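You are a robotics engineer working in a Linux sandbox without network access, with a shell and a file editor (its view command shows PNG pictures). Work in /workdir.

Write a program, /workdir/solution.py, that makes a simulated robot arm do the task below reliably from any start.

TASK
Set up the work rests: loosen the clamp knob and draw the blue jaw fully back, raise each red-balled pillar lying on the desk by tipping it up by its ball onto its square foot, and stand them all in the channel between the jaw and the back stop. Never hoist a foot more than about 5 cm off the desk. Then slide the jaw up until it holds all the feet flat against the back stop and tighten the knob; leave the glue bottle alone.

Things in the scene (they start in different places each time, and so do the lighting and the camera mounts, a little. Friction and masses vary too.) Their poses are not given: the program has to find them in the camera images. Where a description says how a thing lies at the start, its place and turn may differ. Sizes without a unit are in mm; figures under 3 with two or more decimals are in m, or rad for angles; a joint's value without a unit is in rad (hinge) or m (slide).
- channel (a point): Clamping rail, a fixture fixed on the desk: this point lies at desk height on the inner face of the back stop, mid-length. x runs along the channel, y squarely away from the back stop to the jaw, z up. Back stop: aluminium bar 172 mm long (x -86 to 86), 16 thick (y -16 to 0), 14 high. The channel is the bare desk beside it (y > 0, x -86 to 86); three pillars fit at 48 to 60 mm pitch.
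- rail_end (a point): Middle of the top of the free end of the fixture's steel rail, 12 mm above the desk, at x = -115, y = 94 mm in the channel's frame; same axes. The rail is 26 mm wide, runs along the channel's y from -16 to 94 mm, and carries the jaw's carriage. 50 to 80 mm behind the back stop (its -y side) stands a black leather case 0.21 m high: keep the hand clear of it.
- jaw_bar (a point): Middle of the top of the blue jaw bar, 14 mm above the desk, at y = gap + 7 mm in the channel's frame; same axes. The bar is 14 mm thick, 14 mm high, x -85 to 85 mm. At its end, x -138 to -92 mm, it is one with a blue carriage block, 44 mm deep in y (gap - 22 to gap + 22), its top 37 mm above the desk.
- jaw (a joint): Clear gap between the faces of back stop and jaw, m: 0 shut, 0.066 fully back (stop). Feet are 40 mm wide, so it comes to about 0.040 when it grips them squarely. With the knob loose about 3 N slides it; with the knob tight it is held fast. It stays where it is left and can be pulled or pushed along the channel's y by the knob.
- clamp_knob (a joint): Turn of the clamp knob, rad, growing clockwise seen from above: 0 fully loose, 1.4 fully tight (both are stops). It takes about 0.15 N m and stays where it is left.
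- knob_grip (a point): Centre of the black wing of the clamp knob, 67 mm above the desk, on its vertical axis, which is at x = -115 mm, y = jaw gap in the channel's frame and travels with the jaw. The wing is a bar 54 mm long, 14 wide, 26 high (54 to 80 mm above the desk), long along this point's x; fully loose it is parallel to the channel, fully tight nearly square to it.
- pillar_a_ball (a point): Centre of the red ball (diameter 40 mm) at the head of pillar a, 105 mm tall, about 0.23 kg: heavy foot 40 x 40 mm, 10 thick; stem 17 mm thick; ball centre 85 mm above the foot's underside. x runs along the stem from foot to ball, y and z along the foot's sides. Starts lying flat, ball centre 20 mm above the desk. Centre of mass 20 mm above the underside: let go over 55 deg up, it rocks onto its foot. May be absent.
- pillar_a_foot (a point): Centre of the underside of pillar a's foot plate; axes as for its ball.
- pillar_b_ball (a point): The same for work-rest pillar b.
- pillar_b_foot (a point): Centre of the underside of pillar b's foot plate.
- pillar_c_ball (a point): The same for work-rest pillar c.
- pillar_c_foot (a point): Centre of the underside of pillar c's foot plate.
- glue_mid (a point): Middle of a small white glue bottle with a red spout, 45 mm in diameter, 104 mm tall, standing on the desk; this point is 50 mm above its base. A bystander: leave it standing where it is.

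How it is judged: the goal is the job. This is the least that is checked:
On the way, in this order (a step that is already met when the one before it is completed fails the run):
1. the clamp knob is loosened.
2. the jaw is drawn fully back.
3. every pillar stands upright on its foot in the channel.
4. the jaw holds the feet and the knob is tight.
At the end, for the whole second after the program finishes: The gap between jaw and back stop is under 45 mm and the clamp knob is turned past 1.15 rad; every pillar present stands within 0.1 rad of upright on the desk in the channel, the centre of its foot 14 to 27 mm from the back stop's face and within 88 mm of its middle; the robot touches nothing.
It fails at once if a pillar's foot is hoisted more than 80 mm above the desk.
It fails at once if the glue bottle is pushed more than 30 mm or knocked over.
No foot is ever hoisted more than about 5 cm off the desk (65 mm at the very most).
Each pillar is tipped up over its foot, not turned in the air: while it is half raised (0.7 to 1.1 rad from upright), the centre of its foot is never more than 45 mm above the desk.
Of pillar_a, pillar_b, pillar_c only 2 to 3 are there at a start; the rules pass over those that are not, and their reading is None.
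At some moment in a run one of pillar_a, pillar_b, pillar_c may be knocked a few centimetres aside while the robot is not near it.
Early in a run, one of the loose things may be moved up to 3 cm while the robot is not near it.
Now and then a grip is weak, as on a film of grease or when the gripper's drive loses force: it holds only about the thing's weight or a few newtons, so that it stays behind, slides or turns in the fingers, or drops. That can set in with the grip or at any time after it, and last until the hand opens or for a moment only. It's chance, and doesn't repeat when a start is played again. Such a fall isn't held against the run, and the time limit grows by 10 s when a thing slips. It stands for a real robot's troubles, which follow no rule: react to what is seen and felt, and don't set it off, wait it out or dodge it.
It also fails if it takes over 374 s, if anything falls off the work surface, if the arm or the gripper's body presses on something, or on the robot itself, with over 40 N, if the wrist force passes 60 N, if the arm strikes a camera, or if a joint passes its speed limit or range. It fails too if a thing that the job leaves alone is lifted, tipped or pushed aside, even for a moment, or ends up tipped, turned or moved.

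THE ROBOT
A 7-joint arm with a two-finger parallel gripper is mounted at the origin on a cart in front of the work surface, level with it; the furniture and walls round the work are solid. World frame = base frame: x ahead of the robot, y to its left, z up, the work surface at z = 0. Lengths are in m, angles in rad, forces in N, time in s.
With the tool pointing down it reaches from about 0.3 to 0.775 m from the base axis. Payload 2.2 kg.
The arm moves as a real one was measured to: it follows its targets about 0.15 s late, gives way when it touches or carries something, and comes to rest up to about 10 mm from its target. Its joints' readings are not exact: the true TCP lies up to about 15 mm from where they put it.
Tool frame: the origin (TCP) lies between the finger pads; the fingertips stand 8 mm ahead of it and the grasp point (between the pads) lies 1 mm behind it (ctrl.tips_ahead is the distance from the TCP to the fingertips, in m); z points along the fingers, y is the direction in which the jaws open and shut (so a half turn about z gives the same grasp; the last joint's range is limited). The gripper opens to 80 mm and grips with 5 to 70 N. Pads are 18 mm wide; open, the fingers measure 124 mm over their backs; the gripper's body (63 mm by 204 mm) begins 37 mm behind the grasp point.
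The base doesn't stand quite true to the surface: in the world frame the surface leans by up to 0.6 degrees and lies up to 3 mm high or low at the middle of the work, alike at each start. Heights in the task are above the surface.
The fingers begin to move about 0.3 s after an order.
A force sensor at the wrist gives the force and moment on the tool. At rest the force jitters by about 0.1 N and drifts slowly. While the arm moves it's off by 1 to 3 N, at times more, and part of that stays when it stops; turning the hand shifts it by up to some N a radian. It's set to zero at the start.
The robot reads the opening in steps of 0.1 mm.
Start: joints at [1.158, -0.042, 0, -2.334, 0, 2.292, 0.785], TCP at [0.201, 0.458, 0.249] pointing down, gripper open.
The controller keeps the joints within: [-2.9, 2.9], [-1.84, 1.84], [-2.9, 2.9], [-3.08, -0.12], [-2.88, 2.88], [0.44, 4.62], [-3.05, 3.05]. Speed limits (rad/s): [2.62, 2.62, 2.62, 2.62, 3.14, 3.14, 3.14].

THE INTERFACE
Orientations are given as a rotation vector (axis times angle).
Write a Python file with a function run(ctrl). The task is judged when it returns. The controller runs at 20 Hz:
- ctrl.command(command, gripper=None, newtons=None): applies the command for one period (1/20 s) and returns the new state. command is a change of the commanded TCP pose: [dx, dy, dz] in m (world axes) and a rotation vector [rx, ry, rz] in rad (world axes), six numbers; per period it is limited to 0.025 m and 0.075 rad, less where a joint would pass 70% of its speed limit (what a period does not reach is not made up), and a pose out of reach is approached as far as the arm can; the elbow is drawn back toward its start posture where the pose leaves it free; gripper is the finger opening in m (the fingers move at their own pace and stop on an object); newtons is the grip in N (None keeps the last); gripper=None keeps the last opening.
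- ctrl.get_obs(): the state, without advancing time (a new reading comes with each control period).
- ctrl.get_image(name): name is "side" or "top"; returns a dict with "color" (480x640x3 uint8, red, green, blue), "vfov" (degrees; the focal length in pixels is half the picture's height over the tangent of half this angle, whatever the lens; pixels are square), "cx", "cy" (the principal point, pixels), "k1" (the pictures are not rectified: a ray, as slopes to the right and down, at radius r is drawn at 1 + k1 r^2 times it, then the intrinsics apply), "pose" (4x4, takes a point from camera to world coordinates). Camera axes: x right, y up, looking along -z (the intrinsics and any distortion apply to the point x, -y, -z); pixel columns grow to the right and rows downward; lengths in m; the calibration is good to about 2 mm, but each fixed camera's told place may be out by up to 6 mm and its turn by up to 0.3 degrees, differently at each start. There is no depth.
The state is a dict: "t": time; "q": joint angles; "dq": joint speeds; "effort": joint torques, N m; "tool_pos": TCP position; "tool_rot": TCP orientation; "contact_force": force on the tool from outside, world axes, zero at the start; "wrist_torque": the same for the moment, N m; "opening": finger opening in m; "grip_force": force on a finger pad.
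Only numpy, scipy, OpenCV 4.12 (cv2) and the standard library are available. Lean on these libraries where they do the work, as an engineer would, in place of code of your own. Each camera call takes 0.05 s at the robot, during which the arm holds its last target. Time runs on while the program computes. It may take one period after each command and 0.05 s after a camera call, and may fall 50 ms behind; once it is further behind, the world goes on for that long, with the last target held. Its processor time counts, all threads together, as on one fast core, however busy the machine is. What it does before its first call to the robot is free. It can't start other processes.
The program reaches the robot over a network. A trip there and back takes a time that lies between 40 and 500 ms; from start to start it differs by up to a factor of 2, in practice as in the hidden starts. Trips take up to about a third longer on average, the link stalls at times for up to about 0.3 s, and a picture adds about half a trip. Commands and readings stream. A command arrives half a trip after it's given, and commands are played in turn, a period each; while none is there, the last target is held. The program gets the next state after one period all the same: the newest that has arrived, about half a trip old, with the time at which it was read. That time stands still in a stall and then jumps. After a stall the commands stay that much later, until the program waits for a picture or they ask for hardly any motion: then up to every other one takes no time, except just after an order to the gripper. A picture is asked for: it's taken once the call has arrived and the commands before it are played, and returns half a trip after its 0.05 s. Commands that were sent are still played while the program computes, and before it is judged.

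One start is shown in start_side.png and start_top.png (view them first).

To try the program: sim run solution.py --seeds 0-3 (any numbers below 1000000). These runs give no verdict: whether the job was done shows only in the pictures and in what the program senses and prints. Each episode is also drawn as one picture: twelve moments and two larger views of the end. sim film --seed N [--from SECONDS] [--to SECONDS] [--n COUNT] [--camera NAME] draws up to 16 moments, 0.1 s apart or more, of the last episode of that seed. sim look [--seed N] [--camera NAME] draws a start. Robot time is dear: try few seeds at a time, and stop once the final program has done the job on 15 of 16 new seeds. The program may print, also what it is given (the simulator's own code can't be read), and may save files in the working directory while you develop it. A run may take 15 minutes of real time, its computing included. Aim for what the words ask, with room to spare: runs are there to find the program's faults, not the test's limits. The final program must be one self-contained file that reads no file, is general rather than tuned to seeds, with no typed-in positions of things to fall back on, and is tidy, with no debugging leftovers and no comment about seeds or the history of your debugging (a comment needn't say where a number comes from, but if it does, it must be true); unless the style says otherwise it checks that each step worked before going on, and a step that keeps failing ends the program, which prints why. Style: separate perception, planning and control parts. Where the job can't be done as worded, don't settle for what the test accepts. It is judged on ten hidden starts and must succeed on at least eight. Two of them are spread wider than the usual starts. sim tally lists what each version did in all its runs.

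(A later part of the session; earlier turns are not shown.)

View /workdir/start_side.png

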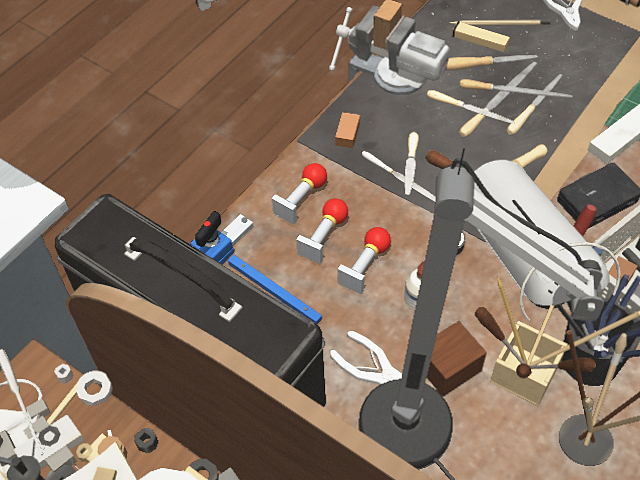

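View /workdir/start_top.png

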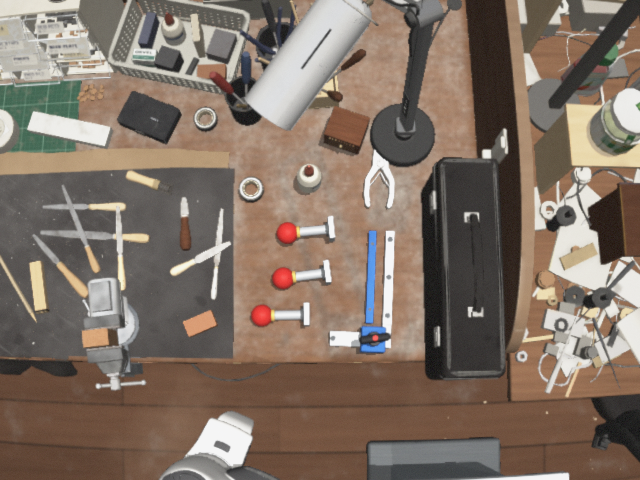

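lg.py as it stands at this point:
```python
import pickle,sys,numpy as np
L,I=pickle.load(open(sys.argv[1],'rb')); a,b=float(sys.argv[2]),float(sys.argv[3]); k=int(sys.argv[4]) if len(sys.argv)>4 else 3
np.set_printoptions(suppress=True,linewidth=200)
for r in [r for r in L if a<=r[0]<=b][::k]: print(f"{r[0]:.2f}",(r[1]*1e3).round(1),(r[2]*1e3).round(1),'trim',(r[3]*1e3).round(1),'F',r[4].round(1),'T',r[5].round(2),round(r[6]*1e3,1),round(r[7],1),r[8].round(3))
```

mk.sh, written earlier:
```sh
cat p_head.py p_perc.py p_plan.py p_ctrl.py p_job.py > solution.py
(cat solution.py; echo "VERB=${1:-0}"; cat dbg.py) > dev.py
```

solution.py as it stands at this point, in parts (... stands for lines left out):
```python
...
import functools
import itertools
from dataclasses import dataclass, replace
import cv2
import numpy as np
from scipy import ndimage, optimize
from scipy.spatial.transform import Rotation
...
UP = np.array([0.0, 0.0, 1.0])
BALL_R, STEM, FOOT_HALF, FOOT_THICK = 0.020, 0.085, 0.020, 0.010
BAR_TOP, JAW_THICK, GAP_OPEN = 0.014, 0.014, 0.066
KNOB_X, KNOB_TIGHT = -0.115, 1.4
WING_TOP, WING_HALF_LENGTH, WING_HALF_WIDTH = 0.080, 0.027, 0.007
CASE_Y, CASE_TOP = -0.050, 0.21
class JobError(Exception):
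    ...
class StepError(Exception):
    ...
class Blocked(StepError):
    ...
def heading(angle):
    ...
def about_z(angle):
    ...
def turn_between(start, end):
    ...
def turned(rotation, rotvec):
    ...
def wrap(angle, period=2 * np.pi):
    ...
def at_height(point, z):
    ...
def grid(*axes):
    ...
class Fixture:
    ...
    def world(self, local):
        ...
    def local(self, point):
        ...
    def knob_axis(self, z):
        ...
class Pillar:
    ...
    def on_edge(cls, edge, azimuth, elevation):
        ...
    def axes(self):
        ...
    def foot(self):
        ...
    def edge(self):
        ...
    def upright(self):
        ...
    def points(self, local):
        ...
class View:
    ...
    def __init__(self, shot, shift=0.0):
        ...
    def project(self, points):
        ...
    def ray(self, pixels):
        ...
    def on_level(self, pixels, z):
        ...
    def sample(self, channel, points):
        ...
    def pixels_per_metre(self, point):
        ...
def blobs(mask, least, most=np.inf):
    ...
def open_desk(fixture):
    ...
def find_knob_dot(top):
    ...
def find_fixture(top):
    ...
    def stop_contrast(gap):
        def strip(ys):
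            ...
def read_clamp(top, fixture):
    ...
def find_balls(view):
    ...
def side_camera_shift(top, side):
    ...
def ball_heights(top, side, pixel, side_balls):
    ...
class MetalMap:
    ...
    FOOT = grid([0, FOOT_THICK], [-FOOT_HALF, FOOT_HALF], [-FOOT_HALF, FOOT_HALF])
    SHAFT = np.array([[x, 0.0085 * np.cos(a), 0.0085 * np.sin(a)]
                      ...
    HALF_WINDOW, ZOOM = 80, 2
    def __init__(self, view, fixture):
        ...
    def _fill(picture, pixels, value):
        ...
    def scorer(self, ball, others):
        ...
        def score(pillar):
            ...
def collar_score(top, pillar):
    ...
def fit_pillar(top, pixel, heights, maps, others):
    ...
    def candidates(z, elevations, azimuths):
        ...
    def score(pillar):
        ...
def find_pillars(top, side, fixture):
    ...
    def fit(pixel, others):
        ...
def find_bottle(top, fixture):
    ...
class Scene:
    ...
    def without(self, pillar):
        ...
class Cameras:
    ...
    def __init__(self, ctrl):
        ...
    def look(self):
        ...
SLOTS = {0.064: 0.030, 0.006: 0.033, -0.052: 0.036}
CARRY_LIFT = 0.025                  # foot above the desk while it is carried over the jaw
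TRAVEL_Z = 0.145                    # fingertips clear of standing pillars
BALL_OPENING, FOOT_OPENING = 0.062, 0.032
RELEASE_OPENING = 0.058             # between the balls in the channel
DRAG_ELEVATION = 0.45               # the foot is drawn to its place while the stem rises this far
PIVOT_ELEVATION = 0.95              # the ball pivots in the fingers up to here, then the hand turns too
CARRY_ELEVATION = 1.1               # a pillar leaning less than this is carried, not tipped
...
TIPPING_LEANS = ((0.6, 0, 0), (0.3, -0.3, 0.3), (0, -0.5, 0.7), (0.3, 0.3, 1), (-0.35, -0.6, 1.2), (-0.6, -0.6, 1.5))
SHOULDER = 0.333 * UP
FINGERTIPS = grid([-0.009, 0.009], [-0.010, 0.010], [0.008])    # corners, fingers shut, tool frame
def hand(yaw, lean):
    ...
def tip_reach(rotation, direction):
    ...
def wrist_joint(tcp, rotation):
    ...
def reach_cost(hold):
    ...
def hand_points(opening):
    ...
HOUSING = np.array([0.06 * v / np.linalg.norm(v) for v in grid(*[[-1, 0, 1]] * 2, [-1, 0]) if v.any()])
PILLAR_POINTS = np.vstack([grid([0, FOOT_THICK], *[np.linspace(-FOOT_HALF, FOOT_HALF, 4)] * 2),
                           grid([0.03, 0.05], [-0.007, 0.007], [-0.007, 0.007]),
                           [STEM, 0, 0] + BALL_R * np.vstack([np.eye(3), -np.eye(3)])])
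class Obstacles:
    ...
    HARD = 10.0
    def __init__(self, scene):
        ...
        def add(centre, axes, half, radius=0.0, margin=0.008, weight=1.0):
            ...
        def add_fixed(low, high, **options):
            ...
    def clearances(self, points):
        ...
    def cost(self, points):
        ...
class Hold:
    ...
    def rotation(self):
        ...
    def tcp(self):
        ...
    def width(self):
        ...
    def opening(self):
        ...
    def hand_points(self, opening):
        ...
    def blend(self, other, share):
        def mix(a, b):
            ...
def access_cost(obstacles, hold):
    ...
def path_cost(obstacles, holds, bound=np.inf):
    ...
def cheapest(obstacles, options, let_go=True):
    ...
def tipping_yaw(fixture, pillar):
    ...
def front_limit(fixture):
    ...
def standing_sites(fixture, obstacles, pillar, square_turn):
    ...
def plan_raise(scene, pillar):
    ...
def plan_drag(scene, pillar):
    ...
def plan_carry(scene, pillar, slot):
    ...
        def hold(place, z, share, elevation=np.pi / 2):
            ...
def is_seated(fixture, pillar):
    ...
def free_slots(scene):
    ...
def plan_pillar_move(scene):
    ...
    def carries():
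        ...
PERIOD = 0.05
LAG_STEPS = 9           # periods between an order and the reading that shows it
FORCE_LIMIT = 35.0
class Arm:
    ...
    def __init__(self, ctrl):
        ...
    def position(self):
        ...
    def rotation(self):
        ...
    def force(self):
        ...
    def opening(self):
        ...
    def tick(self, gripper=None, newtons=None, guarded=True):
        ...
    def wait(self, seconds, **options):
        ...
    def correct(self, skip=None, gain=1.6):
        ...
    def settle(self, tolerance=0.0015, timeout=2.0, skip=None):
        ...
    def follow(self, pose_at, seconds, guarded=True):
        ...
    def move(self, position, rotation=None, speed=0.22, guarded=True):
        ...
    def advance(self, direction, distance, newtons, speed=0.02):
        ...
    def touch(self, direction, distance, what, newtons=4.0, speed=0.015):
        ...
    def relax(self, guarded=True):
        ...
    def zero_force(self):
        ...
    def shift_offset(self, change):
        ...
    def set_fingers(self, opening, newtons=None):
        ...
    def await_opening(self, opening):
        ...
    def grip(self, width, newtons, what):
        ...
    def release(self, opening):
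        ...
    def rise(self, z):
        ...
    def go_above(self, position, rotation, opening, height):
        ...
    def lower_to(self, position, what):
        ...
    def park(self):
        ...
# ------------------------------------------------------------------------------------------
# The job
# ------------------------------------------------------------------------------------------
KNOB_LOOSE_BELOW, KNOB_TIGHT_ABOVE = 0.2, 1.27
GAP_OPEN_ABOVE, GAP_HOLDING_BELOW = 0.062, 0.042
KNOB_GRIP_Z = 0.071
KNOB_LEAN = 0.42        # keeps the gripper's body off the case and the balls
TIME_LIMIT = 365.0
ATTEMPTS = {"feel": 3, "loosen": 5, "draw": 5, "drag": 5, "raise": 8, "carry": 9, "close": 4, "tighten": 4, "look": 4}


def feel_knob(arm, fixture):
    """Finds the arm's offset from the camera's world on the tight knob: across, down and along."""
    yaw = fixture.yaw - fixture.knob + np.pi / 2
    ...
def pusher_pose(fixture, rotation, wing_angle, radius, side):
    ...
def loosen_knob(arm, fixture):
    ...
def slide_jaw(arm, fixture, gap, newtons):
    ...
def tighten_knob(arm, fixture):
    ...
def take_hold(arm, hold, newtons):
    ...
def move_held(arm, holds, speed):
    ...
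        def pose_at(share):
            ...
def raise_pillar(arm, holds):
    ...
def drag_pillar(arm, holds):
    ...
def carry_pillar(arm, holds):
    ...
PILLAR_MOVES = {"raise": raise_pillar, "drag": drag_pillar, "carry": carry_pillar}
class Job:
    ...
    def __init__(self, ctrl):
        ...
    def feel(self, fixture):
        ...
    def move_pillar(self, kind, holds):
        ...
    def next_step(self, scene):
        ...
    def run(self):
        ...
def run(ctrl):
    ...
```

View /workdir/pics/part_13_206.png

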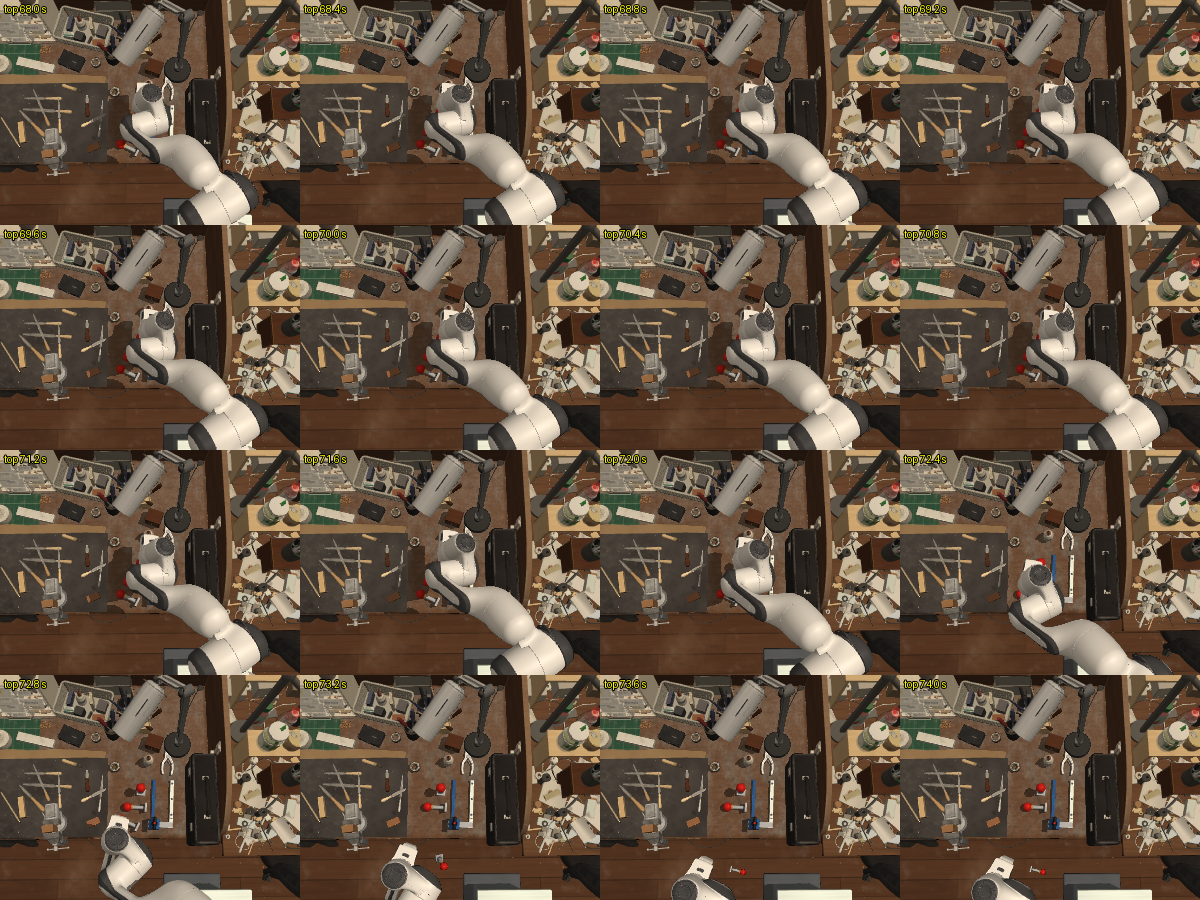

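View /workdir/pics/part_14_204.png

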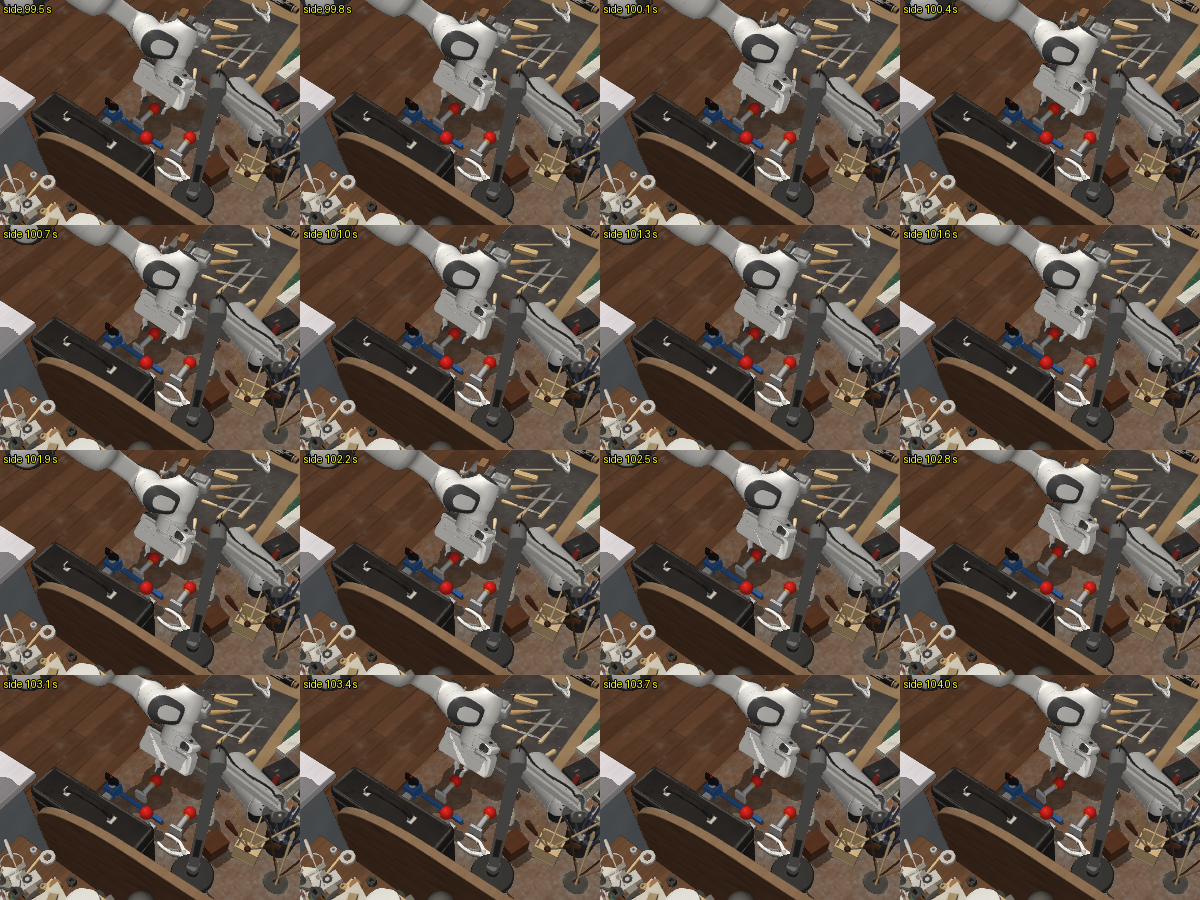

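```bash
cd /workdir && cp solution.py v12.py && sh mk.sh 1 && sed -i 's/^TIME_LIMIT = 365.0/TIME_LIMIT = 105.0/' dev.py && sim run dev.py --seeds 204
```

```bash
cd /workdir && cat > ed2.py <<'E'
from solution import *
import pickle,glob,os
d=pickle.load(open(sorted(glob.glob('data/s_*.pkl'))[1],'rb')); T=[]
for n in range(100,112):
    im=cv2.imread(f'looks/top_{n}.png'); T.append(im[300:380,180:400])
cv2.imwrite('m.png',cv2.resize(np.vstack([np.hstack(T[i:i+3]) for i in range(0,12,3)]),None,fx=2.2,fy=2.2))
# offsets of earlier runs
def fk(q):
    a=[0,0,0,.0825,-.0825,0,.088]; dd=[.333,0,.316,0,.384,0,0]; al=[0,-1,1,1,-1,1,1]; M=np.eye(4)
    for i in range(7):
        c,s,ca,sa=np.cos(q[i]),np.sin(q[i]),np.cos(al[i]*np.pi/2),np.sin(al[i]*np.pi/2)
        M=M@np.array([[c,-s,0,a[i]],[s*ca,c*ca,-sa,-dd[i]*sa],[s*sa,c*sa,ca,dd[i]*ca],[0,0,0,1]])
    return M[:3,3]+.2104*M[:3,2]
for f in sorted(glob.glob('data/r_*.pkl'),key=os.path.getmtime):
    L,_=pickle.load(open(f,'rb'))
    print(f,np.round(1000*((fk(L[-1][9])-L[-1][2])-(fk(L[0][9])-L[0][2])),1))
E
python3 ed2.py
```

```text
seed 204: ran (112.43 s, 3.55 s of it while the program computed)
  peaks (forces smoothed over 0.04 s; joint_speed as a share of its limit): {'wrist_N': 22.03, 'joint_speed': 0.31}
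  printed:
      look gap 6.0 knob 1.31 [76.0, 191.0, 20.0] az 1.67 el 0.00 | [-36.0, 154.0, 20.0] az 1.75 el 0.00 | [-103.0, 220.0, 20.0] az 1.46 el 0.00 | bottle [185.0, 168.0]
      0.0 s: feel
       4.2 go_above pos [-117.7, 11.5, 116.5] err [-1.1, -0.2, 1.5] F [0.0, 0.0, 0.0] Tz 0.0 op 80.0  
       5.7 advance pos [-115.9, 10.9, 76.3] err [0.6, -1.0, 19.3] F [0.1, 0.5, -0.2] Tz -0.0 op 80.0 False 
       8.1 lower_to pos [-116.0, 12.6, 65.0] err [0.6, 0.8, -0.0] F [0.2, -0.1, -0.4] Tz 0.01 op 80.0  
       9.6 grip pos [-115.3, 12.5, 65.3] err [-0.5, 0.3, 0.3] F [3.0, 1.1, -2.5] Tz 0.12 op 14.0  
       9.9 shift_offset pos [-116.6, 12.2, 65.3] err [-0.5, 0.3, 0.2] F [2.8, 1.1, -1.6] Tz 0.13 op 14.0  [1.3, 0.2, 0.0]
       10.9 release pos [-117.2, 13.1, 65.1] err [-0.5, 1.0, -0.1] F [0.1, 0.0, 0.3] Tz -0.0 op 34.2  
       13.4 go_above pos [-117.0, 12.2, 110.4] err [-0.5, 0.4, -1.6] F [0.0, 0.0, 0.0] Tz -0.0 op 0.5  
       15.5 advance pos [-120.2, 9.0, 95.2] err [-3.9, -2.6, 14.0] F [-3.5, -1.3, 9.1] Tz -0.07 op 0.5 True 
       15.8 shift_offset pos [-120.1, 9.0, 89.0] err [-3.8, -2.5, 14.0] F [-4.7, -1.7, 8.3] Tz -0.09 op 0.5  [1.3, 0.2, 6.2]
       21.3 advance pos [-123.0, 45.2, 69.6] err [-0.6, 15.4, -4.4] F [-1.8, 3.7, 1.1] Tz -0.06 op 0.5 True 
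       21.6 shift_offset pos [-122.4, 42.2, 69.7] err [-0.7, 15.0, -4.3] F [-2.7, 8.4, -0.8] Tz -0.06 op 0.5  [0.8, 2.9, 6.2]
      look gap 6.1 knob 1.31 [75.0, 191.0, 20.0] az 1.68 el 0.00 | [-36.0, 154.0, 20.0] az 1.75 el 0.00 | [-103.0, 219.0, 20.0] az 1.46 el 0.00 | bottle [185.0, 168.0]
     24.4 s: loosen
       28.6 go_above pos [-95.4, 37.1, 100.3] err [-1.5, -0.1, 1.3] F [0.0, 0.0, 0.0] Tz 0.0 op 0.5  
       29.4 advance pos [-94.1, 36.5, 82.9] err [-0.2, -0.8, 11.9] F [0.8, 0.4, -0.2] Tz -0.01 op 0.5 False 
       29.8 lower_to pos [-93.1, 37.1, 70.2] err [0.7, -0.3, -0.8] F [0.0, 0.1, -0.2] Tz -0.01 op 0.5  
       31.9 advance pos [-112.6, 34.8, 67.8] err [24.1, 0.9, -3.2] F [6.9, 0.7, -1.9] Tz 0.41 op 0.5 False 
       35.0 advance pos [-125.4, 16.5, 69.5] err [-5.0, 26.1, -1.5] F [-7.9, 16.8, -4.1] Tz -0.64 op 0.5 True 
      look gap -0.1 knob 0.01 [136.0, 149.0, 20.0] az 1.69 el 0.00 | [-36.0, 154.0, 20.0] az 1.75 el 0.00 | [-103.0, 220.0, 20.0] az 1.46 el 0.00 | bottle [185.0, 169.0]
     38.1 s: draw
       42.5 go_above pos [-116.2, -0.4, 107.2] err [-1.2, -0.2, 1.2] F [0.0, 0.0, 0.0] Tz 0.0 op 74.0  
       43.5 advance pos [-114.6, -0.7, 82.3] err [0.3, -0.6, 16.3] F [0.3, 0.2, 0.2] Tz -0.0 op 74.0 False 
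       45.9 lower_to pos [-112.7, 1.1, 68.6] err [2.3, 1.0, -2.4] F [0.0, -0.0, -0.2] Tz 0.0 op 74.0  
       47.0 grip pos [-114.4, 0.1, 69.7] err [0.0, 0.2, -1.3] F [2.2, 1.7, -5.7] Tz 0.18 op 53.9  
       51.6 advance pos [-113.9, 67.3, 70.5] err [-1.6, -28.2, -0.5] F [-0.1, -13.7, -9.2] Tz 0.29 op 53.9 True 
       52.9 release pos [-114.3, 66.6, 70.0] err [-0.5, -1.0, -0.5] F [0.5, 0.4, 0.2] Tz 0.0 op 66.3  
      look gap 66.0 knob 0.01 [136.0, 149.0, 20.0] az 1.68 el 0.00 | [-22.0, 165.0, 20.0] az 1.59 el 0.00 | [-103.0, 220.0, 20.0] az 1.46 el 0.00 | bottle [185.0, 168.0]
      plan raise [-103.0, 220.0, 20.0] -> [-75.0, 175.0, 85.0] n 4 yaw -0.11 0.0 lean 0.6  cpu 0.3
     55.2 s: raise
       59.5 go_above pos [-103.0, 219.2, 64.0] err [-0.2, 0.2, -0.2] F [0.0, 0.0, 0.0] Tz -0.0 op 62.0  
       60.6 advance pos [-104.4, 216.7, 30.6] err [-1.8, -2.1, 14.4] F [0.4, -0.4, 0.1] Tz -0.01 op 62.0 False 
       62.1 lower_to pos [-102.1, 219.9, 20.1] err [0.7, 0.9, 0.9] F [0.1, -0.6, 0.0] Tz -0.01 op 62.0  
       63.1 grip pos [-101.5, 220.1, 18.4] err [1.3, 1.1, -0.8] F [-0.1, 0.0, 0.3] Tz -0.0 op 39.4  
       70.2 advance pos [-74.2, 175.4, 83.5] err [0.8, 0.4, 4.3] F [0.5, 0.4, 1.5] Tz 0.01 op 39.4 True 
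       71.2 release pos [-74.4, 175.6, 83.5] err [-0.2, 0.1, -0.0] F [-0.4, 0.6, -0.2] Tz 0.01 op 61.1  
      look gap 66.1 knob 0.01 [-75.0, 174.0, 85.0] az -0.05 el 1.57 | [136.0, 149.0, 20.0] az 1.69 el 0.00 | [-22.0, 165.0, 20.0] az 1.58 el 0.00 | bottle [185.0, 169.0]
      plan carry [-75.0, 174.0, 85.0] -> [64.0, 30.0, 110.0] n 4 yaw -0.05 0.0 lean 0.2  cpu 0.9
     73.3 s: carry
       77.8 go_above pos [-76.1, 173.9, 143.8] err [-1.5, 0.4, -0.2] F [0.0, 0.0, 0.0] Tz 0.0 op 62.0  
       79.4 advance pos [-76.2, 172.4, 94.8] err [-1.7, -1.1, 14.8] F [-0.2, 0.4, 0.4] Tz 0.0 op 62.0 False 
       79.7 lower_to pos [-75.5, 173.5, 84.0] err [-1.0, 0.0, -0.0] F [-0.3, 0.1, -0.0] Tz -0.0 op 62.0  
       80.8 grip pos [-74.2, 174.8, 85.4] err [0.4, 1.2, 1.4] F [0.5, -0.2, -0.3] Tz 0.01 op 38.8  
       89.1 advance pos [63.8, 29.8, 103.0] err [-0.2, 0.0, 7.5] F [-0.9, 0.1, 3.1] Tz -0.02 op 38.8 True 
       90.3 release pos [63.8, 29.9, 102.8] err [0.0, 0.0, -0.0] F [-0.3, 0.3, 2.3] Tz 0.0 op 57.0  
      look gap 17.6 knob 0.02 [136.0, 149.0, 20.0] az 1.69 el 0.00 | [70.0, 160.0, 20.0] az 1.54 el 0.00 | [-23.0, 165.0, 20.0] az 1.59 el 0.00 | bottle [185.0, 168.0]
     93.1 s: draw
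       97.7 go_above pos [-116.2, 17.6, 107.3] err [-1.2, 0.1, 1.3] F [0.0, 0.0, 0.0] Tz 0.0 op 74.0  
       98.6 advance pos [-114.9, 17.4, 82.2] err [0.1, -0.3, 14.2] F [0.5, -0.3, 0.3] Tz 0.01 op 74.0 False 
       101.0 lower_to pos [-113.1, 18.3, 69.9] err [1.9, 0.5, -1.1] F [0.4, 0.2, -0.1] Tz -0.01 op 74.0  
       102.1 grip pos [-114.3, 17.6, 69.6] err [1.7, -0.2, -1.4] F [0.1, 1.0, -1.8] Tz 0.02 op 53.9  
       106.3 advance pos [-114.3, 67.2, 70.2] err [-0.5, -30.8, -0.8] F [3.2, -13.4, -6.1] Tz -0.16 op 53.9 True 
       107.7 release pos [-114.3, 66.6, 69.9] err [-0.3, -1.0, -0.4] F [-0.1, -0.3, -0.3] Tz -0.03 op 66.8  
      look gap 66.1 knob -0.01 [136.0, 149.0, 20.0] az 1.69 el 0.00 | [66.0, 166.0, 20.0] az 1.59 el 0.00 | [-23.0, 165.0, 20.0] az 1.59 el 0.00 | bottle [185.0, 169.0]
      plan raise [-23.0, 165.0, 20.0] -> [-30.0, 130.0, 85.0] n 4 yaw 0.02 0.02 lean 0.6  cpu 0.2
    Stopped: time is up.
    /workdir/data/r_751212763.pkl
seed 204 drawn, picture: /workdir/pics/film_36_204.png
1 run
```

```text
Traceback (most recent call last):
  File "/workdir/ed2.py", line 16, in <module>
    print(f,np.round(1000*((fk(L[-1][9])-L[-1][2])-(fk(L[0][9])-L[0][2])),1))
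                               ~~~~~^^^
IndexError: tuple index out of range
```

```bash
cd /workdir && python3 lg.py data/r_751212763.pkl 80.5 90.5 4; sim film --seed 204 --from 81 --to 93 --n 16 --camera side; cp m.png edge.png; sed -i 's/^    print(f,np/    if len(L[0])>9: print(f,np/' ed2.py; python3 ed2.py
```

View /workdir/m.png

```text
80.53 [475.7 349.8  84. ] [476.1 351.   85.4] trim [4.7 2.1 0.4] F [ 0.4 -0.3  0.1] T [ 0.28 -0.04 -0.01] 43.8 0.0 [-0.007  0.007  0.009]
80.72 [475.7 349.8  84. ] [476.2 351.   85.4] trim [4.7 2.1 0.4] F [ 0.6 -0.3  0.1] T [ 0.3  -0.06 -0.  ] 38.8 30.0 [-0.007  0.007  0.009]
80.89 [475.7 349.8  86.6] [476.2 351.   85.4] trim [0. 0. 4.] F [ 0.8 -0.5 -0.2] T [ 0.29 -0.08  0.02] 38.8 30.0 [-0.007  0.007  0.009]
81.12 [475.7 349.8  95.3] [476.2 351.   85.4] trim [0. 0. 4.] F [ 0.6 -0.4 -0.4] T [ 0.31 -0.09 -0.  ] 38.8 30.0 [-0.007  0.007  0.009]
81.22 [475.7 349.8 104.6] [476.2 351.1  85.6] trim [0. 0. 4.] F [ 0.4 -0.4 -2.5] T [ 0.39 -0.05 -0.01] 38.8 30.0 [-0.007  0.007  0.009]
81.53 [475.7 349.8 109. ] [479.  353.7  95.3] trim [0. 0. 4.] F [ 0.6 -0.1 -1.7] T [ 0.37 -0.07  0.01] 38.8 30.0 [ 0.004 -0.005  0.009]
81.72 [475.7 349.8 109. ] [479.5 354.2  97.3] trim [0. 0. 4.] F [ 0.2 -0.8 -2.4] T [ 0.35 -0.03  0.  ] 38.8 30.0 [ 0.006 -0.007  0.009]
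81.92 [475.7 349.8 109. ] [480.4 354.9 104.1] trim [0. 0. 4.] F [ 0.1 -0.2 -2.9] T [ 0.35 -0.04 -0.  ] 38.8 30.0 [ 0.01  -0.011  0.008]
82.12 [475.7 349.8 109. ] [479.8 354.3 106.2] trim [0. 0. 4.] F [ 0.6 -0.2 -2.5] T [ 0.35 -0.04  0.01] 38.8 30.0 [ 0.009 -0.01   0.007]
82.32 [475.7 349.1 109. ] [479.2 353.8 105.6] trim [0. 0. 4.] F [ 0.5 -0.1 -2.2] T [ 0.36 -0.05  0.  ] 38.8 30.0 [ 0.008 -0.009  0.007]
82.51 [475.3 343.9 109. ] [479.2 353.8 105.6] trim [0. 0. 4.] F [ 0.6  0.  -2.2] T [ 0.37 -0.04  0.01] 38.8 30.0 [ 0.008 -0.009  0.006]
82.72 [474.6 334.3 109. ] [478.3 352.7 104.8] trim [0. 0. 4.] F [ 0.4 -0.1 -2.2] T [ 0.4  -0.03  0.  ] 38.8 30.0 [ 0.006 -0.007  0.005]
82.89 [473.6 321.3 109. ] [477.6 347.  104.3] trim [0. 0. 4.] F [-0.8  0.1 -2.5] T [ 0.42 -0.05  0.  ] 38.8 30.0 [ 0.001 -0.004 -0.001]
83.12 [472.5 305.9 109. ] [476.8 332.7 105.1] trim [0. 0. 4.] F [ 0.4 -0.2 -2.3] T [ 0.41 -0.07 -0.  ] 38.8 30.0 [-0.008  0.003 -0.007]
83.32 [471.2 289.  109. ] [474.9 317.8 105.7] trim [0. 0. 4.] F [ 0.7  0.1 -1.8] T [ 0.41 -0.08  0.  ] 38.8 30.0 [-0.017  0.012 -0.011]
83.52 [469.9 271.5 109. ] [473.8 301.1 105.9] trim [0. 0. 4.] F [ 1.4 -0.4 -1.9] T [ 0.41 -0.09  0.  ] 38.8 30.0 [-0.021  0.015 -0.012]
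83.72 [468.6 254.3 109. ] [472.6 282.8 105.7] trim [0. 0. 4.] F [ 0.5  0.3 -2.5] T [ 0.68 -0.09 -0.04] 38.8 30.0 [-0.021  0.016 -0.013]
83.90 [467.5 238.5 109. ] [471.6 270.8 106.5] trim [0. 0. 4.] F [-1.1  1.9 -2.4] T [ 1.04 -0.09 -0.06] 38.8 30.0 [-0.014  0.013 -0.013]
84.10 [466.4 224.8 109. ] [470.1 254.3 106.7] trim [0. 0. 4.] F [ 0.9  3.1 -1.5] T [ 1.06 -0.06 -0.08] 38.8 30.0 [-0.013  0.013 -0.013]
84.32 [465.7 214.3 109. ] [468.7 237.9 106.5] trim [0. 0. 4.] F [ 0.7  1.8 -1.9] T [ 1.04 -0.09 -0.07] 38.8 30.0 [-0.012  0.013 -0.012]
84.50 [465.2 207.9 109. ] [467.7 226.6 106.5] trim [0. 0. 4.] F [ 0.2  2.1 -2.1] T [ 1.01 -0.14 -0.07] 38.8 30.0 [-0.011  0.012 -0.01 ]
84.50 [465.3 206.4 109. ] [467.7 226.6 106.5] trim [0. 0. 4.] F [ 0.2  2.1 -2.1] T [ 1.01 -0.14 -0.07] 38.8 30.0 [-0.011  0.012 -0.011]
84.91 [469.4 206.1 109. ] [466.3 214.4 106.8] trim [0. 0. 4.] F [ 0.8  1.7 -2.5] T [ 0.88 -0.19 -0.03] 38.8 30.0 [-0.01   0.01  -0.007]
85.12 [478.3 205.4 109. ] [466.1 213.1 106.9] trim [0. 0. 4.] F [ 0.9  2.  -2.6] T [ 0.95 -0.17 -0.04] 38.8 30.0 [-0.01   0.01  -0.008]
85.31 [490.9 204.5 109. ] [466.5 212.  106.9] trim [0. 0. 4.] F [ 0.1  1.8 -2.4] T [ 0.92 -0.01 -0.06] 38.8 30.0 [-0.01  0.01 -0.01]
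85.52 [506.2 203.3 109. ] [470.  208.3 107.8] trim [0. 0. 4.] F [-0.7 -0.2 -2.7] T [ 0.35  0.01 -0.01] 38.8 30.0 [-0.009  0.007 -0.01 ]
85.72 [523.2 202.1 109. ] [479.6 205.  112.9] trim [0. 0. 4.] F [-0.  -0.3 -2.6] T [ 0.33 -0.01 -0.01] 38.8 30.0 [-0.002 -0.002 -0.01 ]
85.92 [540.8 200.8 109. ] [493.6 203.8 115.1] trim [0. 0. 4.] F [-0.4  0.  -3. ] T [ 0.32  0.02 -0.01] 38.8 30.0 [ 0.003 -0.014 -0.007]
86.12 [558.  199.5 109. ] [510.4 202.5 113.7] trim [0. 0. 4.] F [ 0.3 -0.3 -2.6] T [ 0.32  0.03 -0.  ] 38.8 30.0 [ 0.004 -0.023 -0.003]
86.32 [573.8 198.3 109. ] [528.9 200.7 113.1] trim [0. 0. 4.] F [ 0.7 -0.6 -2.9] T [0.32 0.04 0.01] 38.8 30.0 [ 0.003 -0.031  0.001]
86.52 [587.1 197.3 109. ] [546.8 198.7 113.6] trim [0. 0. 4.] F [ 0.7 -0.1 -2.8] T [ 0.32  0.04 -0.01] 38.8 30.0 [-0.002 -0.035  0.004]
86.72 [597.  196.6 109. ] [563.6 196.7 113.6] trim [0. 0. 4.] F [ 0.5  0.3 -3.8] T [0.34 0.05 0.  ] 38.8 30.0 [-0.008 -0.037  0.008]
86.92 [602.5 196.2 109. ] [579.  195.2 113.3] trim [0. 0. 4.] F [ 0.9 -0.4 -1.6] T [0.34 0.04 0.  ] 38.8 30.0 [-0.013 -0.038  0.011]
87.10 [603.2 196.1 109. ] [589.4 194.6 112.9] trim [0. 0. 4.] F [ 0.2 -0.  -1.7] T [ 0.35  0.03 -0.  ] 38.8 30.0 [-0.014 -0.037  0.013]
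87.32 [603.2 196.1 109. ] [598.2 194.3 112.4] trim [0. 0. 4.] F [ 1.   0.1 -2.6] T [0.34 0.03 0.01] 38.8 30.0 [-0.015 -0.036  0.015]
87.52 [603.2 196.1 109. ] [601.4 194.5 111.8] trim [0.2 0.1 3.8] F [ 0.4 -0.4 -2.2] T [0.34 0.03 0.  ] 38.8 30.0 [-0.016 -0.034  0.015]
87.71 [603.2 196.1 109. ] [601.4 195.  111.7] trim [0.7 0.6 2.9] F [ 0.2 -0.4 -2.3] T [0.35 0.03 0.01] 38.8 30.0 [-0.016 -0.032  0.016]
87.91 [603.2 196.1 109. ] [601.4 195.  111.6] trim [1.2 0.8 2.2] F [ 0.5 -0.1 -2.7] T [ 0.35  0.04 -0.01] 38.8 30.0 [-0.014 -0.026  0.012]
88.12 [603.2 196.1 109. ] [602.1 195.1 110.7] trim [1.7 1.2 1.5] F [-0.2 -0.5 -2.2] T [ 0.34  0.01 -0.01] 38.8 30.0 [-0.01  -0.017  0.008]
88.32 [603.2 196.1 109. ] [602.7 195.5 109.9] trim [2.  1.5 1.1] F [ 0.6 -0.5 -2.2] T [ 0.33 -0.01 -0.  ] 38.8 30.0 [-0.006 -0.01   0.004]
88.52 [603.2 196.1 105.4] [603.2 195.8 109.2] trim [2.1 1.6 1. ] F [-0.2  0.3 -0.5] T [ 0.33 -0.03 -0.01] 38.8 30.0 [-0.003 -0.004  0.001]
88.69 [603.2 196.1 101.8] [603.3 196.1 107.8] trim [2.1 1.6 1. ] F [-0.1 -0.   0.6] T [ 0.32 -0.05  0.01] 38.8 30.0 [-0.001  0.    -0.   ]
88.92 [603.2 196.1  98.2] [602.6 195.9 103.2] trim [2.1 1.7 1. ] F [-0.2  0.   0.3] T [ 0.31 -0.03  0.  ] 38.8 30.0 [-0.002  0.006 -0.001]
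89.12 [603.2 196.1  95.5] [603.  196.2 103. ] trim [2.2 1.7 1. ] F [-1.  -0.   3.8] T [ 0.15  0.13 -0.02] 38.8 30.0 [-0.002  0.006 -0.001]
89.33 [603.2 196.1  95.5] [603.  196.2 102.9] trim [2.2 1.7 1. ] F [-1.   0.   6.4] T [ 0.06  0.21 -0.04] 38.8 30.0 [-0.002  0.006 -0.001]
89.51 [603.  196.2 102.8] [603.  196.3 102.9] trim [0. 0. 0.] F [-1.   0.1  6.4] T [ 0.05  0.2  -0.03] 38.8 30.0 [ 0. -0. -0.]
89.72 [603.  196.2 102.8] [603.  196.3 102.9] trim [0. 0. 0.] F [-1.2  0.2  5.8] T [ 0.07  0.23 -0.04] 38.8 30.0 [ 0. -0. -0.]
89.90 [603.  196.2 102.8] [603.  196.3 102.9] trim [0. 0. 0.] F [-1.3  0.3  5.7] T [ 0.07  0.24 -0.04] 38.8 30.0 [ 0. -0. -0.]
90.12 [603.  196.2 102.8] [603.  196.3 102.9] trim [0. 0. 0.] F [-0.2 -0.   1.7] T [ 0.28 -0.01  0.  ] 41.6 0.0 [ 0. -0. -0.]
90.32 [603.  196.2 102.8] [603.  196.3 102.8] trim [0. 0. 0.] F [-0.3  0.3  2.3] T [ 0.26 -0.03  0.  ] 57.0 0.0 [ 0.  0. -0.]
picture: /workdir/pics/part_15_204.png
data/r_159238031.pkl [12.9  1.   6. ]
data/r_166909298.pkl [4.7 1.9 6.4]
data/r_176473067.pkl [ 6.  -4.4  6.6]
data/r_184884838.pkl [6.5 2.2 6.1]
data/r_432062295.pkl [13.   1.   6.1]
data/r_622540262.pkl [12.9  0.9  6.1]
data/r_969524207.pkl [13.  1.  6.]
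data/r_751212763.pkl [0.8 3.  6.2]
```

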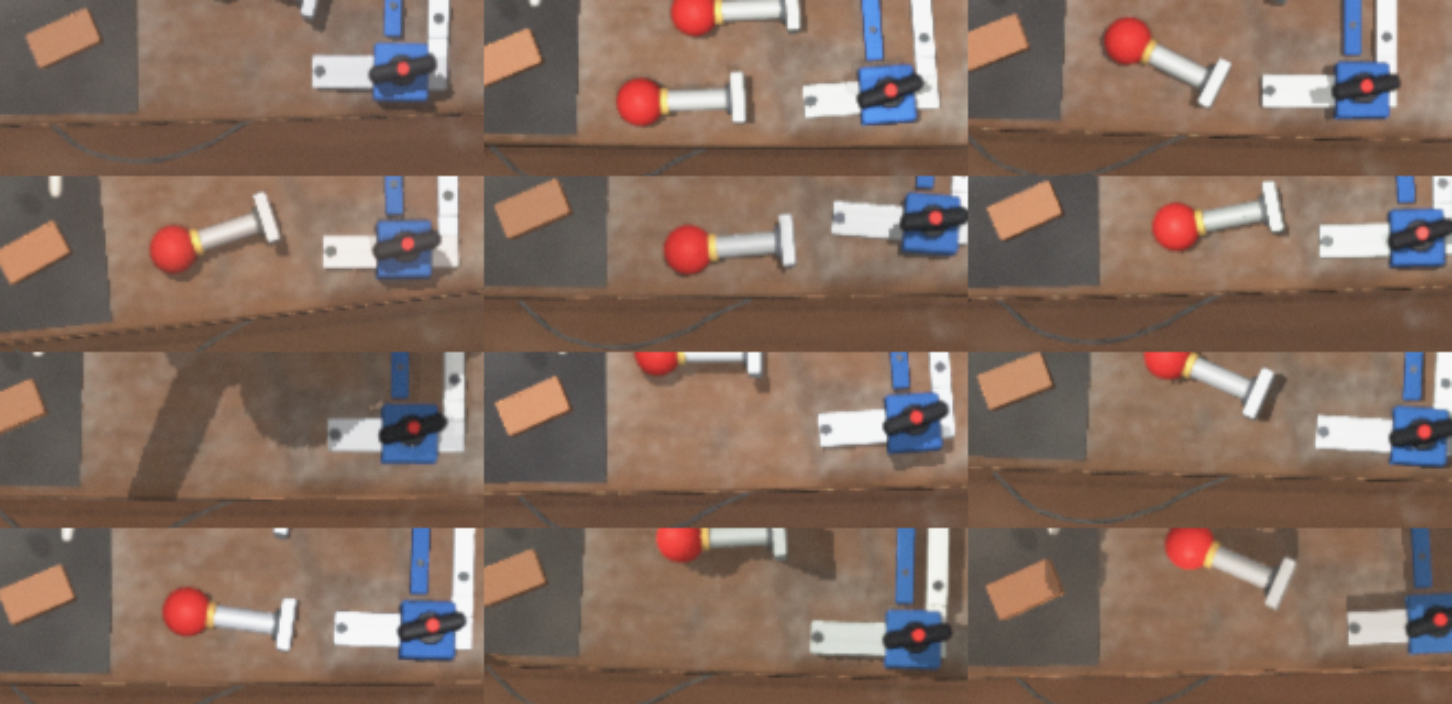

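View /workdir/pics/part_15_204.png

```bash
cd /workdir && cat > gr.py <<'E'
import pickle,glob,os,sys,numpy as np
for f in sys.argv[1:] or sorted(glob.glob('data/r_*.pkl'),key=os.path.getmtime):
    L,_=pickle.load(open(f,'rb'))
    g=np.array([l[7] for l in L]); op=np.array([l[6] for l in L])*1e3; fz=np.array([l[4][2] for l in L]); z=np.array([l[2][2] for l in L])
    on=(g>3)&(op>30)&(op<42); e=np.flatnonzero(np.diff(on.astype(int))); out=[]
    for a,b in zip(e[::2],e[1::2]):
        if b-a>15 and z[a]<0.04: out.append(f"{np.median(g[a:b]):.0f}N op {op[a+5]:.1f}/{op[a+5:b-3].min():.1f} fz {np.percentile(fz[a:b],15):.1f}")
    print(f[-13:],' | '.join(out))
E
python3 gr.py; cat tplan.py tk.py
```

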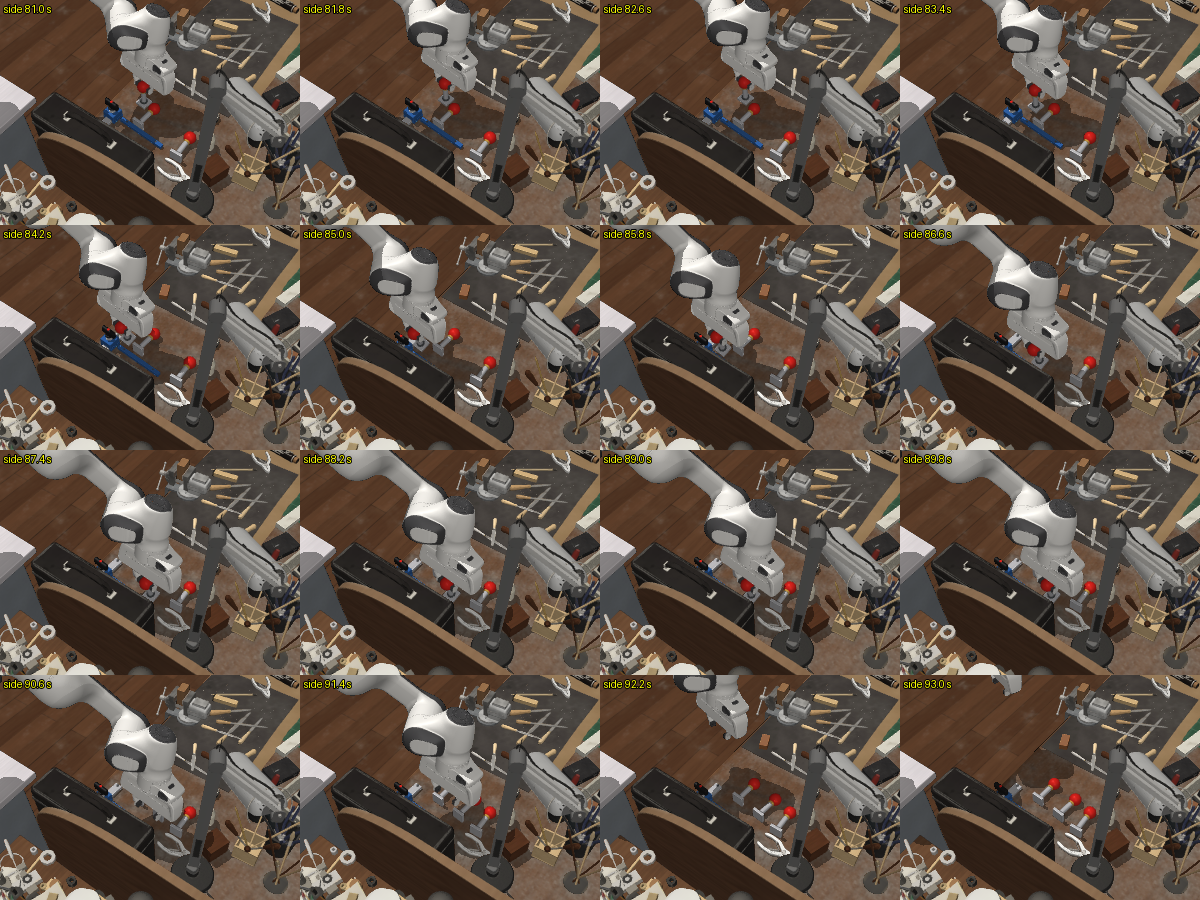

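```text
131561933.pkl 10N op 39.3/39.3 fz -1.0 | 10N op 39.3/39.3 fz -1.8 | 10N op 39.3/39.3 fz -1.0
500835021.pkl 8N op 39.4/39.4 fz -0.8 | 8N op 39.4/39.4 fz -1.4
503550182.pkl 8N op 39.4/39.4 fz -1.6 | 8N op 39.4/39.4 fz -1.1
506398770.pkl 8N op 39.4/39.4 fz -1.9 | 8N op 39.4/39.4 fz -1.2
519638466.pkl 15N op 39.1/39.1 fz -1.0 | 8N op 39.4/39.4 fz -0.9 | 8N op 39.4/39.4 fz -0.9
989923333.pkl 8N op 39.4/39.4 fz -0.9 | 8N op 39.4/39.4 fz -1.2 | 8N op 39.4/39.4 fz -1.3 | 13N op 30.2/30.2 fz -6.1
r_5982556.pkl 8N op 39.4/39.4 fz -1.7 | 8N op 39.4/39.4 fz -1.2 | 8N op 39.4/39.4 fz -1.3 | 8N op 39.4/39.4 fz -0.8
439378734.pkl 8N op 39.4/39.4 fz -1.1 | 8N op 39.4/39.4 fz -1.1 | 8N op 39.4/39.4 fz -0.9 | 15N op 39.1/39.1 fz -1.5 | 8N op 39.4/39.4 fz -1.2
457272927.pkl 
457873999.pkl 
489684553.pkl 
566494102.pkl 8N op 39.4/39.4 fz -1.8 | 8N op 39.4/39.4 fz -2.4 | 8N op 39.4/39.4 fz -1.0
159238031.pkl 8N op 39.4/39.4 fz -1.1 | 8N op 39.4/39.4 fz -0.7
166909298.pkl 8N op 39.4/39.4 fz -0.8 | 8N op 39.4/39.4 fz -1.2 | 8N op 39.4/39.4 fz -2.2
176473067.pkl 8N op 39.4/39.4 fz -0.7 | 8N op 39.4/39.4 fz -0.8 | 15N op 39.1/39.1 fz -1.6 | 8N op 39.4/39.4 fz -0.8
184884838.pkl 8N op 39.4/39.4 fz -2.1 | 8N op 39.4/39.4 fz -1.2 | 15N op 39.1/39.1 fz -1.8 | 8N op 39.4/39.4 fz -1.0
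432062295.pkl 8N op 39.4/39.4 fz -1.3 | 8N op 39.4/39.4 fz -1.2
622540262.pkl 8N op 39.4/39.4 fz -1.0 | 8N op 39.4/39.4 fz -0.7
969524207.pkl 8N op 39.4/39.4 fz -0.3 | 8N op 39.4/39.4 fz -1.2 | 20N op 39.0/39.0 fz -1.5 | 8N op 39.4/39.4 fz -1.5
751212763.pkl 8N op 39.4/39.4 fz -0.9
from solution import *
import pickle,glob,time
class C:
    def __init__(s,d): s.d=d
    def get_image(s,n): return s.d[n]
for f in sorted(glob.glob('data/s_*.pkl')):
    t=time.time(); s=Cameras(C(pickle.load(open(f,'rb')))).look(); fx=s.fixture; fx.gap=.066; fx.knob=0; print('look',time.time()-t)
    while not all(is_seated(fx,p) for p in s.pillars):
        t=time.time(); k,h=plan_pillar_move(s); p=min(s.pillars,key=lambda p:np.linalg.norm(p.ball-h[0].pillar.ball)); ob=Obstacles(s.without(p))
        print('  ',k,(fx.local(p.ball)*1e3).round(),(fx.local(h[-1].pillar.ball)*1e3).round(),len(h),'yaw',round(h[0].yaw-fx.yaw,2),round(h[-1].yaw-fx.yaw,2),'lean',h[0].lean,'cost',round(path_cost(ob,h),2),round(access_cost(ob,h[0]),2),'t',round(time.time()-t,2))
        q=h[-1].pillar; s=Scene(fx,s.without(p).pillars+[Pillar(at_height(q.ball,STEM),q.azimuth,np.pi/2)],s.bottle)
from solution import *
import collections
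rng=np.random.default_rng(1); res=collections.Counter()
for it in range(250):
    while True:
        fx=Fixture(np.array([rng.uniform(.51,.545),rng.uniform(.165,.24),0]),rng.uniform(-.13,.13),.066,0)
        b=np.array([rng.uniform(.68,.745),rng.uniform(.29,.36),0])
        a=rng.uniform(0,6.28); ball=np.array([rng.uniform(.58,.63),rng.uniform(.34,.42),.02])+rng.uniform(.04,.075)*heading(a)
        p=Pillar(ball,np.pi/2+rng.uniform(-.7,.7),0.)
        seated=[Pillar(fx.world([x,.032,STEM]),fx.yaw,np.pi/2) for x in list(SLOTS)[:2]]
        s=Scene(fx,seated+[p],b); c=Obstacles(s.without(p)).clearances(p.points(PILLAR_POINTS))
        if c.min()>0 and c[6]>.01: break
    out='';worst=1
    try:
      while not s.pillars[-1].upright and len(out)<5:
        k,h=plan_pillar_move(s); p=s.pillars[-1]; ob=Obstacles(s.without(p)); out+='f' if h[0].by_foot else k[0]
        for a in h: worst=min(worst,ob.clearances(a.hand_points(a.opening))[6:8].min())
        q=h[-1].pillar; s=Scene(fx,seated+[Pillar(at_height(q.ball,.02),q.azimuth,0.) if k!='raise' else Pillar(at_height(q.ball,STEM),q.azimuth,np.pi/2)],b)
    except StepError as e: out+='FAIL'; print(p.ball.round(3),round(p.azimuth,2),b.round(3))
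    res[out,'close' if worst<.012 else '']+=1
print(res)
```

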